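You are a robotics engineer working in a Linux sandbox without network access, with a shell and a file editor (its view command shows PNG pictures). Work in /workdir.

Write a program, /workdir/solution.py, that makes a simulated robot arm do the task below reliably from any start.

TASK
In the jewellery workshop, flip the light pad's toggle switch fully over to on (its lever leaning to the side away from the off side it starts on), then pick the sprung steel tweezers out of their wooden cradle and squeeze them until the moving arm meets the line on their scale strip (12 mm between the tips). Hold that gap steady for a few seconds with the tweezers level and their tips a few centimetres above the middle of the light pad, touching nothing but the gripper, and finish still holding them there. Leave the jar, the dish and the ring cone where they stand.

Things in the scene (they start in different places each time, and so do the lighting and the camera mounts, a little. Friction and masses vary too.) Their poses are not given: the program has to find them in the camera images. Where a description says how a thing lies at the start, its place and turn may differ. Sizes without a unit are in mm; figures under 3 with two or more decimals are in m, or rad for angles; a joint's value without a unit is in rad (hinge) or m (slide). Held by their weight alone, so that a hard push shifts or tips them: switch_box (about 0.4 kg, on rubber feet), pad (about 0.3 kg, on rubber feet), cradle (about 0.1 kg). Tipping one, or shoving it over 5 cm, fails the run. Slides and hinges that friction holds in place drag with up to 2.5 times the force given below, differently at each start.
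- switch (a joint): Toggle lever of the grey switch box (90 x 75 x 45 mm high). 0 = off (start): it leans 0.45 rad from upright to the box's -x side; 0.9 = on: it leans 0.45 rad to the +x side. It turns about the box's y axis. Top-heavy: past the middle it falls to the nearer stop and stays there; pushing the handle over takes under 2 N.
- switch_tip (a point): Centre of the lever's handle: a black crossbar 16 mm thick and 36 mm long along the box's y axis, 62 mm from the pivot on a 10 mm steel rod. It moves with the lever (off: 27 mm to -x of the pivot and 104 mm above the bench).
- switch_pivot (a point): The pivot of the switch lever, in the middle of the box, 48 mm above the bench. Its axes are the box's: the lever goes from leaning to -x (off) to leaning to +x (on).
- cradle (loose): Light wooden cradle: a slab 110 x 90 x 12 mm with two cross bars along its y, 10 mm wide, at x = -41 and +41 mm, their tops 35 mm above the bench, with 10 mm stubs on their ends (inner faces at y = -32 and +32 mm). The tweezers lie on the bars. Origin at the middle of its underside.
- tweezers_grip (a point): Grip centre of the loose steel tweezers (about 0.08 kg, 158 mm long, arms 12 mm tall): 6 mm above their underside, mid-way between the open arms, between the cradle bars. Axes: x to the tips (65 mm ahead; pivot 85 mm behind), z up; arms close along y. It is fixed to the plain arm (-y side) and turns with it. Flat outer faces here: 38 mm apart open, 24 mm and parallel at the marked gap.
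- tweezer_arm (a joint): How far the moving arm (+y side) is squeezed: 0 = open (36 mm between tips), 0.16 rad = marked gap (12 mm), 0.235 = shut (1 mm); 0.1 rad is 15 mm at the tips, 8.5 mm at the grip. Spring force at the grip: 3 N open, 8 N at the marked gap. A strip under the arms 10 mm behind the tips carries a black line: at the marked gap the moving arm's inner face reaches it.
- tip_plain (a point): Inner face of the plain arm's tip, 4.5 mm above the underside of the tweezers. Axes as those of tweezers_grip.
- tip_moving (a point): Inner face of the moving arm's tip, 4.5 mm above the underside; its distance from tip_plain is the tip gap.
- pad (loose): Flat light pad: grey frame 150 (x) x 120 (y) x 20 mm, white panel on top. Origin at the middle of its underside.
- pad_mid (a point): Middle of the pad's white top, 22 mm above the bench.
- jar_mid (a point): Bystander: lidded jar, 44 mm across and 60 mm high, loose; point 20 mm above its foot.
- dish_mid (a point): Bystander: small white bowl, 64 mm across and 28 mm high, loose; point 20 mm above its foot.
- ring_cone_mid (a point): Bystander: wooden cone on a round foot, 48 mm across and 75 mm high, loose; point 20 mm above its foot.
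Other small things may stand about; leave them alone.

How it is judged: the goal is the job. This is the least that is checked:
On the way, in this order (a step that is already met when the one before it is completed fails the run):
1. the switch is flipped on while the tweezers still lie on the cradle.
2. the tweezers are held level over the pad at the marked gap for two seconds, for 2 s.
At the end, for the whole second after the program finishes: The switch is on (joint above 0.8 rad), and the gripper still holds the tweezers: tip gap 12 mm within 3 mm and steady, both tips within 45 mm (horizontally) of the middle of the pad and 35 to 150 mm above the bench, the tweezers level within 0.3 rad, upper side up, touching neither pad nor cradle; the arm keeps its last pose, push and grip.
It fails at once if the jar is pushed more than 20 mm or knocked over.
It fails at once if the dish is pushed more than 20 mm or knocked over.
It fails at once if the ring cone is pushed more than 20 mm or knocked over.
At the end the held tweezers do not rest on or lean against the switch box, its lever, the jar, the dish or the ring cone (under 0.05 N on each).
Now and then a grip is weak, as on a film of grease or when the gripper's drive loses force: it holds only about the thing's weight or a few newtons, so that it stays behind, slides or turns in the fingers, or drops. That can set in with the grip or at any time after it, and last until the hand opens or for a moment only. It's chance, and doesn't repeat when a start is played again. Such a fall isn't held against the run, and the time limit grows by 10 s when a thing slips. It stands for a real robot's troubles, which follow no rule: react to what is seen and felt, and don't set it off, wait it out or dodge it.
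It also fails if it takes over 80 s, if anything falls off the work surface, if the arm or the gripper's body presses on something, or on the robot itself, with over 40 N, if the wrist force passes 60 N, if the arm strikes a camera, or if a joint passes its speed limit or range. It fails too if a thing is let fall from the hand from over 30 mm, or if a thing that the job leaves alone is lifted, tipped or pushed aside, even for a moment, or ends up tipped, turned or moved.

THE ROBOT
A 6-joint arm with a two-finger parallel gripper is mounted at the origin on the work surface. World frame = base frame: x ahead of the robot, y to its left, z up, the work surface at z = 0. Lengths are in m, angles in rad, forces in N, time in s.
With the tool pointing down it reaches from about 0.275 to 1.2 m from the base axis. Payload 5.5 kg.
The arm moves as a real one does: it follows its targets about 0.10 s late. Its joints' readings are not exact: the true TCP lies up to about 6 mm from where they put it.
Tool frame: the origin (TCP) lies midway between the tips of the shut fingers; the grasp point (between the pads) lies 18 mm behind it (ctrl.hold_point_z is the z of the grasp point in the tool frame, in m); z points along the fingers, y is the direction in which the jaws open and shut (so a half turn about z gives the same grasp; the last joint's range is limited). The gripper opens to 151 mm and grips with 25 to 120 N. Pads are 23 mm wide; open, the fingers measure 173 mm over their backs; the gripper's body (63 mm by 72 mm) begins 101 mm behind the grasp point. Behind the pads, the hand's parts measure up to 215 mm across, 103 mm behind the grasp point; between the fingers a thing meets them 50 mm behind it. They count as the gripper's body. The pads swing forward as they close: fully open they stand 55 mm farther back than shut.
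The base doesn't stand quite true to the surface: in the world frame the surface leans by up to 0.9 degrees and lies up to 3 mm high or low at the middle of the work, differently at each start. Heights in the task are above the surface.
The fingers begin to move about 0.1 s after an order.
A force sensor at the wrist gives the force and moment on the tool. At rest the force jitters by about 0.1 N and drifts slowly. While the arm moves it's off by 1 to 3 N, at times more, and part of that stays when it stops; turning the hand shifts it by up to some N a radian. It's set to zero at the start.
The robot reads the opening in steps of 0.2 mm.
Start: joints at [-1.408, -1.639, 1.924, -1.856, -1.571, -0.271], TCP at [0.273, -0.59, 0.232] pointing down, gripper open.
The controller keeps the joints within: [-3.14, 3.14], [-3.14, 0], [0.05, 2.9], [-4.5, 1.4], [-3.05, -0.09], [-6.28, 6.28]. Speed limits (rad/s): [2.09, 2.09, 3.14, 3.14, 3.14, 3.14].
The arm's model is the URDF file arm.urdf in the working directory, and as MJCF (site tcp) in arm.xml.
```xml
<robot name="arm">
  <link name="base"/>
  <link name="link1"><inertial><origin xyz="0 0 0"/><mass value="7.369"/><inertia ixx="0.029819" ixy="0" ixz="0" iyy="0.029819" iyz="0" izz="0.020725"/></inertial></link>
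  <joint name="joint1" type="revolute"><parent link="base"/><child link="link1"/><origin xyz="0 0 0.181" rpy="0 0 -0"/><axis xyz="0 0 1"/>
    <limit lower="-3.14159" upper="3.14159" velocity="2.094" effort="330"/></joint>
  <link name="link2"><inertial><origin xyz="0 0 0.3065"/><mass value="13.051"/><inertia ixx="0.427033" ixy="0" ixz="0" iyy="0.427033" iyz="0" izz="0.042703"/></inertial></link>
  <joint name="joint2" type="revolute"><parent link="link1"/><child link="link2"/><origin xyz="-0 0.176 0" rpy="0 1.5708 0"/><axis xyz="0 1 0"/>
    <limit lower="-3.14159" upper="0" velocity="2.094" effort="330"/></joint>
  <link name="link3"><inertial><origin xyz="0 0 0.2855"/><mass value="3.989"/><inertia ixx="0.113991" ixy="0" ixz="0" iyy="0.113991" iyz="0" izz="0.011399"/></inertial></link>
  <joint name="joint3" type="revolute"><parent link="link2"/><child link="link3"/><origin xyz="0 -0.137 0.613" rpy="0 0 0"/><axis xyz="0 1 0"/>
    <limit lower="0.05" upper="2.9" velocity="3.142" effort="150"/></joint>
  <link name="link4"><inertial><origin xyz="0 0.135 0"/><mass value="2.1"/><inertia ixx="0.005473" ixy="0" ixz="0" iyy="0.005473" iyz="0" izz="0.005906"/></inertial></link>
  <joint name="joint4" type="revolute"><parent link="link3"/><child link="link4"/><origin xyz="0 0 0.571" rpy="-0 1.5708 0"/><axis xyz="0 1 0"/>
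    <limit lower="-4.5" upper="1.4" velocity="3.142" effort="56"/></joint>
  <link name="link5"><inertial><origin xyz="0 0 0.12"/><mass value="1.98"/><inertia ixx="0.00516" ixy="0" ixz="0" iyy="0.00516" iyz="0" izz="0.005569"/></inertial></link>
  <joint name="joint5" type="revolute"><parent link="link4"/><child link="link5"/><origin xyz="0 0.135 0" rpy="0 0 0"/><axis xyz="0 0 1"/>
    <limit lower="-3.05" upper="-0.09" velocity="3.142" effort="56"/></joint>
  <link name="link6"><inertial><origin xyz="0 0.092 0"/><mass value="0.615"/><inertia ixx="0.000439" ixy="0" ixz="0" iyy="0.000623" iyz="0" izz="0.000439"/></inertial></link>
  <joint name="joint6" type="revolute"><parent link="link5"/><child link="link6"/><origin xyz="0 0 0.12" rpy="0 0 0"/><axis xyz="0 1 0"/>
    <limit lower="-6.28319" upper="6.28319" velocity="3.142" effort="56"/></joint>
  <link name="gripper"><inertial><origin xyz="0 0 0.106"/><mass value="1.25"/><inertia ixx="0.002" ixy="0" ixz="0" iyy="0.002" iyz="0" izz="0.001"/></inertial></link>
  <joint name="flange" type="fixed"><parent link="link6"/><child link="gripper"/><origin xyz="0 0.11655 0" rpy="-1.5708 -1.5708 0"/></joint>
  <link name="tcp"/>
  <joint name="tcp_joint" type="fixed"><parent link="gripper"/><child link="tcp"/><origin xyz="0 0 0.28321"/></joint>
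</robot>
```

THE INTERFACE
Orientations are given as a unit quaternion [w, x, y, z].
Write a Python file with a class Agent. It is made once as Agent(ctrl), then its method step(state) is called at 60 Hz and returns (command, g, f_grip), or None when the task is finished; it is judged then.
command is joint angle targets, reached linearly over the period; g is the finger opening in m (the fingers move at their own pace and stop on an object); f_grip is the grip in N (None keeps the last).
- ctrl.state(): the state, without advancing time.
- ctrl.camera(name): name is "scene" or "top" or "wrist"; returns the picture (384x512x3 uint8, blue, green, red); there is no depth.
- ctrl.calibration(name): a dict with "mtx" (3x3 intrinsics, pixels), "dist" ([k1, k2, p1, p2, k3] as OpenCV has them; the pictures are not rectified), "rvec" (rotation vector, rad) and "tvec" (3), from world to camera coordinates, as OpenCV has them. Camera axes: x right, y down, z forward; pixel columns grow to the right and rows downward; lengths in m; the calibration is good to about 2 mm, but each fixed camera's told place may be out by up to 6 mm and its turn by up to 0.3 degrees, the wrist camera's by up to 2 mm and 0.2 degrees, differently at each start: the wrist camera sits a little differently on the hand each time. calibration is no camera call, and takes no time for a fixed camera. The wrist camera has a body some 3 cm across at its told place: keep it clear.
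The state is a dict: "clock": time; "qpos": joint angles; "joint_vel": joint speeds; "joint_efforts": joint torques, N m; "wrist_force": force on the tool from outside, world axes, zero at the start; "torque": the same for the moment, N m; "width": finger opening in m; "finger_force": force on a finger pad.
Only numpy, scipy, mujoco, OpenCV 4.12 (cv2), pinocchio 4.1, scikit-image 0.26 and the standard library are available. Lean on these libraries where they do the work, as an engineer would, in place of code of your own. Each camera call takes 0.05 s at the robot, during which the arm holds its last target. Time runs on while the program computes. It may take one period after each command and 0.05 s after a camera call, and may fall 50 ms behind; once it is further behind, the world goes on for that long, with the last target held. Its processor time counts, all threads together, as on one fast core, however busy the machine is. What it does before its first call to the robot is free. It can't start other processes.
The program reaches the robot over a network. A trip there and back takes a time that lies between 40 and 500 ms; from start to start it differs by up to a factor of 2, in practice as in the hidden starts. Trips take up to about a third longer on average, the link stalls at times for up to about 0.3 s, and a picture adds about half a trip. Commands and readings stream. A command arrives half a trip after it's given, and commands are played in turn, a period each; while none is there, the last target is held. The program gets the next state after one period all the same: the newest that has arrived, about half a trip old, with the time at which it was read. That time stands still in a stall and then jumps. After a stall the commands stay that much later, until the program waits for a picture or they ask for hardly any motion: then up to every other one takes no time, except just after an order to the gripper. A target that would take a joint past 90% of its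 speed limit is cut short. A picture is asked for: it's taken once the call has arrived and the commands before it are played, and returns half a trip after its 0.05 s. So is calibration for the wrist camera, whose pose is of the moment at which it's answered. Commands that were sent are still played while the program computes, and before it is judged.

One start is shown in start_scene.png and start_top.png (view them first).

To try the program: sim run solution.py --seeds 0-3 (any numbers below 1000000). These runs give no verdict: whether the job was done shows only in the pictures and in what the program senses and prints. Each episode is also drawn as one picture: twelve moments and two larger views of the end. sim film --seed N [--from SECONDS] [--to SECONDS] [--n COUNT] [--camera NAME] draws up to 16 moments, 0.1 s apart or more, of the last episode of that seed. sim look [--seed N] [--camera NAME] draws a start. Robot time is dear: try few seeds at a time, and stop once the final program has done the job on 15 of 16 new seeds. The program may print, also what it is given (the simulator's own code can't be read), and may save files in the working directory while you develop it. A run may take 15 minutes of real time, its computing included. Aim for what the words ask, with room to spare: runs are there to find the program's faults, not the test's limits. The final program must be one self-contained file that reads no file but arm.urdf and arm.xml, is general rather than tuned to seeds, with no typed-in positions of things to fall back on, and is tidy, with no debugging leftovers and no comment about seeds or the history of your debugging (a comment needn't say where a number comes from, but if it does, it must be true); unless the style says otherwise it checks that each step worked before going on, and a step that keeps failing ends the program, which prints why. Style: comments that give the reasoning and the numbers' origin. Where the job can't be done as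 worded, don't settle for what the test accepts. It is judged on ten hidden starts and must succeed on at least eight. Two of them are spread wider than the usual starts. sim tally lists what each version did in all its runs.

View /workdir/start_scene.png

View /workdir/start_top.png

```bash
cd /workdir; ls -la; cat arm.xml; sim --help; nproc
```

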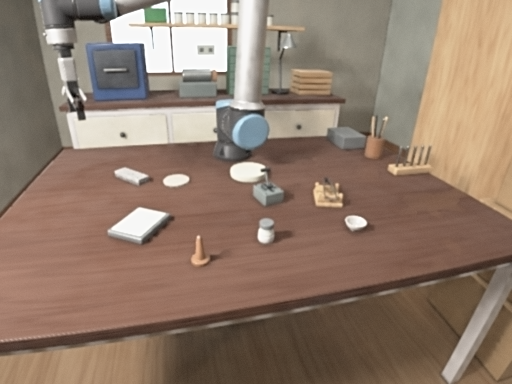

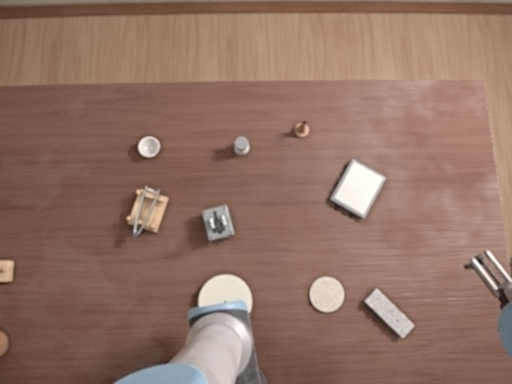

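```text
total 500
drwxr-xr-x  3 agent agent   4096 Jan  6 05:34 .
drwxr-xr-x 23 root  root    4096 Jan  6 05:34 ..
-rw-r--r--  1 agent agent   2863 Jan  1  1970 arm.urdf
-rw-r--r--  1 agent agent   1917 Jan  1  1970 arm.xml
drwxr-xr-x  2 agent agent   4096 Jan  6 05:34 pics
-rw-r--r--  1 agent agent 244047 Jan  1  1970 start_scene.png
-rw-r--r--  1 agent agent 242286 Jan  1  1970 start_top.png
<mujoco model="arm">
  <compiler angle="radian" eulerseq="XYZ"/>
  <worldbody>
    <body name="link1" pos="0 0 0.181" euler="0 0 -0">
      <joint name="joint1" axis="0 0 1" range="-3.14159 3.14159" armature="7.42"/>
      <inertial pos="0 0 0" mass="7.369" fullinertia="0.029819 0.029819 0.020725 0 0 0"/>
      <body name="link2" pos="-0 0.176 0" euler="0 1.5708 0">
        <joint name="joint2" axis="0 1 0" range="-3.14159 0" armature="7.43"/>
        <inertial pos="0 0 0.3065" mass="13.051" fullinertia="0.427033 0.427033 0.042703 0 0 0"/>
        <body name="link3" pos="0 -0.137 0.613" euler="0 0 0">
          <joint name="joint3" axis="0 1 0" range="0.05 2.9" armature="2.79"/>
          <inertial pos="0 0 0.2855" mass="3.989" fullinertia="0.113991 0.113991 0.011399 0 0 0"/>
          <body name="link4" pos="0 0 0.571" euler="-0 1.5708 0">
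            <joint name="joint4" axis="0 1 0" range="-4.5 1.4" armature="0.85"/>
            <inertial pos="0 0.135 0" mass="2.1" fullinertia="0.005473 0.005473 0.005906 0 0 0"/>
            <body name="link5" pos="0 0.135 0" euler="0 0 0">
              <joint name="joint5" axis="0 0 1" range="-3.05 -0.09" armature="0.842"/>
              <inertial pos="0 0 0.12" mass="1.98" fullinertia="0.00516 0.00516 0.005569 0 0 0"/>
              <body name="link6" pos="0 0 0.12" euler="0 0 0">
                <joint name="joint6" axis="0 1 0" range="-6.28319 6.28319" armature="0.833"/>
                <inertial pos="0 0.092 0" mass="0.615" fullinertia="0.000439 0.000623 0.000439 0 0 0"/>
                <body name="gripper" pos="0 0.11655 0" euler="-1.5708 -1.5708 0">
                  <inertial pos="0 0 0.106" mass="1.25" diaginertia="0.002 0.002 0.001"/>
                  <site name="tcp" pos="0 0 0.28321"/>
                </body>
              </body>
            </body>
          </body>
        </body>
      </body>
    </body>
  </worldbody>
</mujoco>usage: sim [-h] {run,look,film,tally} ...

positional arguments:
  {run,look,film,tally}

options:
  -h, --help            show this help message and exit
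4
```

```bash
cd /workdir; sim run --help; sim look --help; sim film --help; sim tally; for s in 0 1 2 3 4 5 6 7; do sim look --seed $s --camera top; done; sim look --seed 0 --camera wrist; ls pics
```

```text
usage: sim run [-h] [--seeds SEEDS] [--film] program

positional arguments:
  program

options:
  -h, --help     show this help message and exit
  --seeds SEEDS
  --film
usage: sim look [-h] [--seed SEED] [--camera CAMERA]

options:
  -h, --help       show this help message and exit
  --seed SEED
  --camera CAMERA
usage: sim film [-h] [--seed SEED] [--from START] [--to STOP] [--n N]
                [--camera CAMERA]

options:
  -h, --help       show this help message and exit
  --seed SEED
  --from START
  --to STOP
  --n N
  --camera CAMERA
no runs yet
picture: /workdir/pics/look_1.png
picture: /workdir/pics/look_2.png
picture: /workdir/pics/look_3.png
picture: /workdir/pics/look_4.png
picture: /workdir/pics/look_5.png
picture: /workdir/pics/look_6.png
picture: /workdir/pics/look_7.png
picture: /workdir/pics/look_8.png
picture: /workdir/pics/look_9.png
look_1.png
look_2.png
look_3.png
look_4.png
look_5.png
look_6.png
look_7.png
look_8.png
look_9.png
```

```bash
cd /workdir; python -c "
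import cv2,numpy as np
im=[cv2.imread(f'pics/look_{i}.png') for i in range(1,10)]
print([i.shape for i in im])
cv2.imwrite('m.png',np.vstack([np.hstack(im[i:i+3]) for i in (0,3,6)]))"
```

View /workdir/m.png

```text
[(384, 512, 3), (384, 512, 3), (384, 512, 3), (384, 512, 3), (384, 512, 3), (384, 512, 3), (384, 512, 3), (384, 512, 3), (384, 512, 3)]
```

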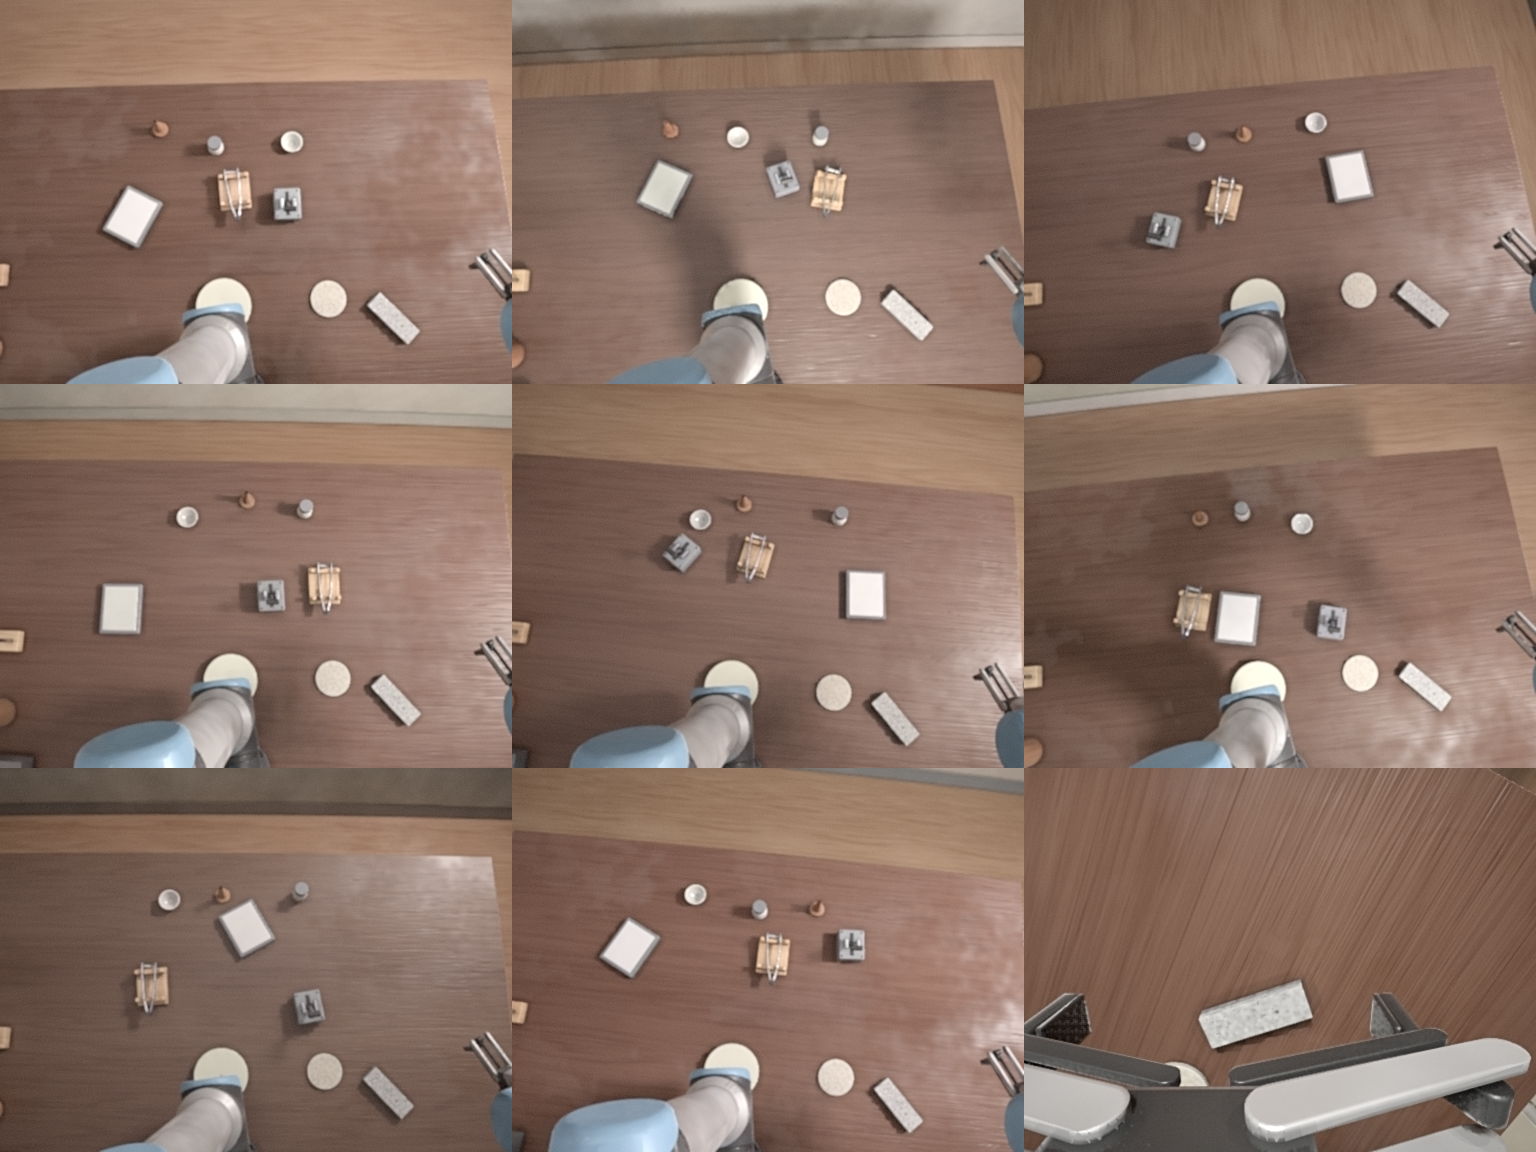

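```bash
cd /workdir; mkdir -p dev; cat > probe0.py <<'E'
import numpy as np, pickle, cv2, mujoco
class Agent:
    def __init__(s,c):
        s.c=c
        print([a for a in dir(c) if not a.startswith('_')], c.hold_point_z)
        st=c.state(); print(st)
        d={'st':st}
        for n in ('top','scene','wrist'):
            d[n]=(c.camera(n),c.calibration(n)); print(n,d[n][1], c.state()['clock'])
        import time
        pickle.dump(d,open('dev/p0_%d.pkl'%(time.time()*10%100000),'wb'))
    def step(s,st): return None
E
sim run probe0.py --seeds 0; ls dev
```

```text
seed 0: ran (2.13 s)
  peaks (forces smoothed over 0.04 s; joint_speed as a share of its limit): {'wrist_N': 0.03, 'joint_speed': 0.0}
  printed:
    ['Unreachable', 'calibration', 'camera', 'hold_point_z', 'state'] -0.018
    {'clock': 0.0, 'qpos': array([-1.4080086 , -1.6387046 ,  1.9242166 , -1.85629656, -1.57080003,
           -0.2710227 ]), 'joint_vel': array([ 6.17839725e-04, -2.69052110e-04, -3.86495456e-04, -5.84854672e-04,
           -3.05007673e-04,  6.00405303e-05]), 'joint_efforts': array([-3.04478982e-01, -3.97526740e+01, -4.72943424e+01, -4.54995834e+00,
           -5.24104405e-03,  4.09002941e-03]), 'wrist_force': array([0., 0., 0.]), 'torque': array([-3.76679504e-05, -5.30000096e-04,  3.20602570e-04]), 'finger_force': 0.0, 'width': 0.150766}
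    top {'mtx': array([[407.35706478,   0.        , 247.7426271 ],
           [  0.        , 407.35706478, 194.25293579],
           [  0.        ,   0.        ,   1.        ]]), 'dist': array([-0.04983974,  0.        ,  0.        ,  0.        ,  0.        ]), 'rvec': array([ 2.07837864, -2.13410382,  0.21522509]), 'tvec': array([-0.03696372,  0.57137612,  1.11268269])} 0.1583
    scene {'mtx': array([[305.44089962,   0.        , 253.33036922],
           [  0.        , 305.44089962, 185.99277656],
           [  0.        ,   0.        ,   1.        ]]), 'dist': array([-0.07729691,  0.        ,  0.        ,  0.        ,  0.        ]), 'rvec': array([ 1.68306769,  1.35695876, -0.80009582]), 'tvec': array([-0.08658035, -0.18175863,  1.5209662 ])} 0.4
    wrist {'mtx': array([[349.00756618,   0.        , 251.35032922],
           [  0.        , 349.00756618, 188.86990703],
           [  0.        ,   0.        ,   1.        ]]), 'dist': array([0.02777674, 0.        , 0.        , 0.        , 0.        ]), 'rvec': array([-0.65087335,  2.96112791,  0.49344916]), 'tvec': array([-0.02275803,  0.55069968,  0.66971779])} 0.7583
1 run
p0_37322.pkl
```

```bash
cd /workdir; cat > dev/a.py <<'E'
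import numpy as np,pickle,glob,cv2,mujoco
np.set_printoptions(precision=4,suppress=True)
d=pickle.load(open(glob.glob('dev/p0*')[0],'rb'))
m=mujoco.MjModel.from_xml_path('arm.xml');D=mujoco.MjData(m)
D.qpos[:]=d['st']['qpos'];mujoco.mj_kinematics(m,D)
p=D.site_xpos[0];R=D.site_xmat[0].reshape(3,3);print(p,R)
for n in('top','scene','wrist'):
    c=d[n][1];Rc=cv2.Rodrigues(c['rvec'])[0];pc=-Rc.T@c['tvec'];print(n,pc,Rc.T)
print(R.T@(pc-p),R.T@Rc.T)
c=d['top'][1];Rc=cv2.Rodrigues(c['rvec'])[0];pc=-Rc.T@c['tvec']
for uv in [(133,216),(234,192),(287,203),(214,146),(160,129),(224,300),(328,298),(393,318),(120,250),(370,150),(0,274)]:
    x=cv2.undistortPoints(np.array([[uv]],float),c['mtx'],c['dist'])[0,0];r=Rc.T@np.r_[x,1];print(uv,pc+r*(0.02-pc[2])/r[2])
E
python dev/a.py
```

```text
[ 0.2732 -0.5898  0.232 ] [[ 0.4203 -0.9074 -0.    ]
 [-0.9074 -0.4203  0.    ]
 [-0.      0.     -1.    ]]
top [ 0.3239 -0.0579  1.2073] [[-0.0253 -0.9774  0.2099]
 [-0.9996  0.027   0.005 ]
 [-0.0105 -0.2097 -0.9777]]
scene [ 1.4109 -0.2374  0.554 ] [[ 0.2201  0.4602 -0.8601]
 [ 0.9754 -0.0915  0.2007]
 [ 0.0137 -0.8831 -0.469 ]]
wrist [ 0.2885 -0.6797  0.455 ] [[-0.9079 -0.3968 -0.1353]
 [-0.4192  0.8588  0.2945]
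 [-0.0007  0.3241 -0.946 ]]
[ 0.088   0.0239 -0.223 ] [[-0.0012 -0.946  -0.3241]
 [ 1.     -0.0009 -0.001 ]
 [ 0.0007 -0.3241  0.946 ]]
(133, 216) [0.5223 0.2903 0.02  ]
(234, 192) [ 0.5869 -0.011   0.02  ]
(287, 203) [ 0.5491 -0.1676  0.02  ]
(214, 146) [0.7329 0.0477 0.02  ]
(160, 129) [0.7936 0.2154 0.02  ]
(224, 300) [0.2742 0.0232 0.02  ]
(328, 298) [ 0.2719 -0.2717  0.02  ]
(393, 318) [ 0.211  -0.4521  0.02  ]
(120, 250) [0.4226 0.3256 0.02  ]
(370, 150) [ 0.7069 -0.4291  0.02  ]
(0, 274) [0.3593 0.6822 0.02  ]
```

```bash
cd /workdir; cat > dev/base.py <<'E'
import numpy as np, pickle, cv2, mujoco
from scipy.spatial.transform import Rotation
DT=1/60
def down(yaw):
    c,s=np.cos(yaw),np.sin(yaw)
    return np.array([[c,s,0],[s,-c,0],[0,0,-1.]])
class Base:
    def __init__(s,c):
        s.c=c; s.m=mujoco.MjModel.from_xml_path('arm.xml'); s.d=mujoco.MjData(s.m)
        s.st=c.state(); s.q=s.st['qpos'].copy(); s.p,R=s.fk(s.q); s.yaw=np.arctan2(R[1,0],R[0,0])
        s.g=0.15; s.f=40; s.log=[]; s.pics=[]; s.gen=s.run()
    def fk(s,q):
        s.d.qpos[:]=q; mujoco.mj_kinematics(s.m,s.d); return s.d.site_xpos[0].copy(), s.d.site_xmat[0].reshape(3,3).copy()
    def ik(s,p,R,q):
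        q=q.copy();J=np.zeros((6,6))
        for _ in range(10):
            a,B=s.fk(q); e=np.r_[p-a,Rotation.from_matrix(R@B.T).as_rotvec()]
            if np.abs(e).max()<1e-6: break
            mujoco.mj_comPos(s.m,s.d); mujoco.mj_jacSite(s.m,s.d,J[:3],J[3:],0); q+=np.linalg.solve(J,e)
        return q
    def move(s,p,yaw,T):
        p=np.array(p,float);p0,y0=s.p.copy(),s.yaw;n=int(T*60)
        for i in range(1,n+1):
            t=i/n;u=t**3*(10-15*t+6*t*t); s.p=p0+(p-p0)*u; s.yaw=y0+(yaw-y0)*u
            s.q=s.ik(s.p,down(s.yaw),s.q); yield
    def wait(s,T):
        for _ in range(int(T*60)): yield
    def snap(s,tag):
        yield from s.wait(0.4)
        im=s.c.camera('wrist');cal=s.c.calibration('wrist');st=s.c.state()
        s.pics.append(dict(tag=tag,im=im,cal=cal,st=st,q=s.q.copy()))
    def step(s,st):
        s.st=st; s.log.append((dict(st),s.q.copy(),s.g))
        try: next(s.gen)
        except StopIteration:
            pickle.dump((s.pics,s.log),open(s.out,'wb')); return None
        return s.q,s.g,s.f
E
cat dev/base.py > probe1.py; cat >> probe1.py <<'E'
class Agent(Base):
    out='dev/p1.pkl'
    def run(s):
        yield from s.move([0.52,-0.168,0.16],0,2); yield from s.snap('sw')
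        s.g=0.0
        yield from s.move([0.49,-0.168,0.13],0,1); yield from s.wait(1); yield from s.snap('sw')
        yield from s.move([0.549,-0.21,0.14],1.57,1.5); yield from s.snap('sw')
        s.g=0.15
        yield from s.move([0.56,-0.011,0.14],0,1.5); yield from s.snap('cr')
        yield from s.move([0.575,-0.011,0.05],0,1); yield from s.snap('cr')
        s.g=0.07
        yield from s.move([0.585,-0.011,0.07],0,1); yield from s.snap('cr')
        yield from s.move([0.585,-0.011,0.14],0,0.7)
        s.g=0.15
        yield from s.move([0.585,-0.04,0.1],1.57,1.5); yield from s.snap('cr')
        yield from s.move([0.49,0.29,0.15],0,1.5); yield from s.snap('pad')
E
sim run probe1.py --seeds 0
cat > dev/b.py <<'E'
import numpy as np,pickle,glob,cv2,mujoco
np.set_printoptions(precision=5,suppress=True,linewidth=200)
P,L=pickle.load(open('dev/p1.pkl','rb'))
m=mujoco.MjModel.from_xml_path('arm.xml');D=mujoco.MjData(m)
for d in P:
    D.qpos[:]=d['st']['qpos'];mujoco.mj_kinematics(m,D)
    p=D.site_xpos[0];R=D.site_xmat[0].reshape(3,3)
    c=d['cal'];Rc=cv2.Rodrigues(c['rvec'])[0];pc=-Rc.T@c['tvec']
    print(R.T@(pc-p),cv2.Rodrigues(R.T@Rc.T)[0].ravel(),d['st']['qpos']-d['q'],d['st']['width'],d['st']['wrist_force'],d['st']['clock'])
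im=[cv2.resize(d['im'],None,fx=1.5,fy=1.5,interpolation=cv2.INTER_CUBIC) for d in P]
cv2.imwrite('m.png',np.vstack([np.hstack(im[i:i+2]) for i in (0,2)]))
cv2.imwrite('m2.png',np.vstack([np.hstack(im[i:i+2]) for i in (4,6)]))
E
python dev/b.py
```

View /workdir/m.png

View /workdir/m2.png

```text
seed 0: ran (20.0 s)
  peaks (forces smoothed over 0.04 s; joint_speed as a share of its limit): {'wrist_N': 1.61, 'joint_speed': 0.85}
seed 0 drawn, picture: /workdir/pics/film_2_0.png
1 run
[ 0.08801  0.02394 -0.22304] [-0.25839 -0.25976  1.55631] [ 0.00001 -0.       0.00001  0.       0.      -0.00002] 0.149996 [-3.84567 -1.38382 -0.15767] 2.7083
[ 0.088    0.02394 -0.22303] [-0.25839 -0.25978  1.55632] [ 0.00001 -0.       0.      -0.       0.      -0.00002] 0.0 [-3.69766 -1.32419  0.08403] 5.45
[ 0.088    0.02394 -0.22303] [-0.2584  -0.25978  1.55629] [ 0.      -0.       0.      -0.      -0.      -0.00001] 0.0 [-2.66989 -6.23902 -0.01981] 7.6917
[ 0.088    0.02393 -0.22303] [-0.2584  -0.25977  1.55626] [-0.00001  0.      -0.00001  0.00001  0.       0.00002] 0.149996 [-3.71234 -1.58398 -0.11015] 9.9083
[ 0.08801  0.02394 -0.22304] [-0.25839 -0.25974  1.55628] [0.      0.00001 0.      0.00001 0.00001 0.00001] 0.149996 [-3.83965 -1.4909   0.04464] 11.6583
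[ 0.088    0.02393 -0.22302] [-0.25839 -0.25979  1.55628] [ 0.      -0.00001 -0.00001 -0.      -0.00001  0.00001] 0.07007000000000001 [-3.46444 -1.32887  0.0072 ] 13.3917
[ 0.08801  0.02394 -0.22304] [-0.25844 -0.25975  1.55628] [-0.00001  0.00001  0.       0.00002 -0.      -0.     ] 0.149996 [-2.91383 -6.34022  0.06256] 16.3333
[ 0.08801  0.02393 -0.22304] [-0.25836 -0.25976  1.55628] [-0.       0.       0.00001  0.00001 -0.00001  0.     ] 0.149996 [-3.56109 -1.37527 -0.10168] 18.65
```

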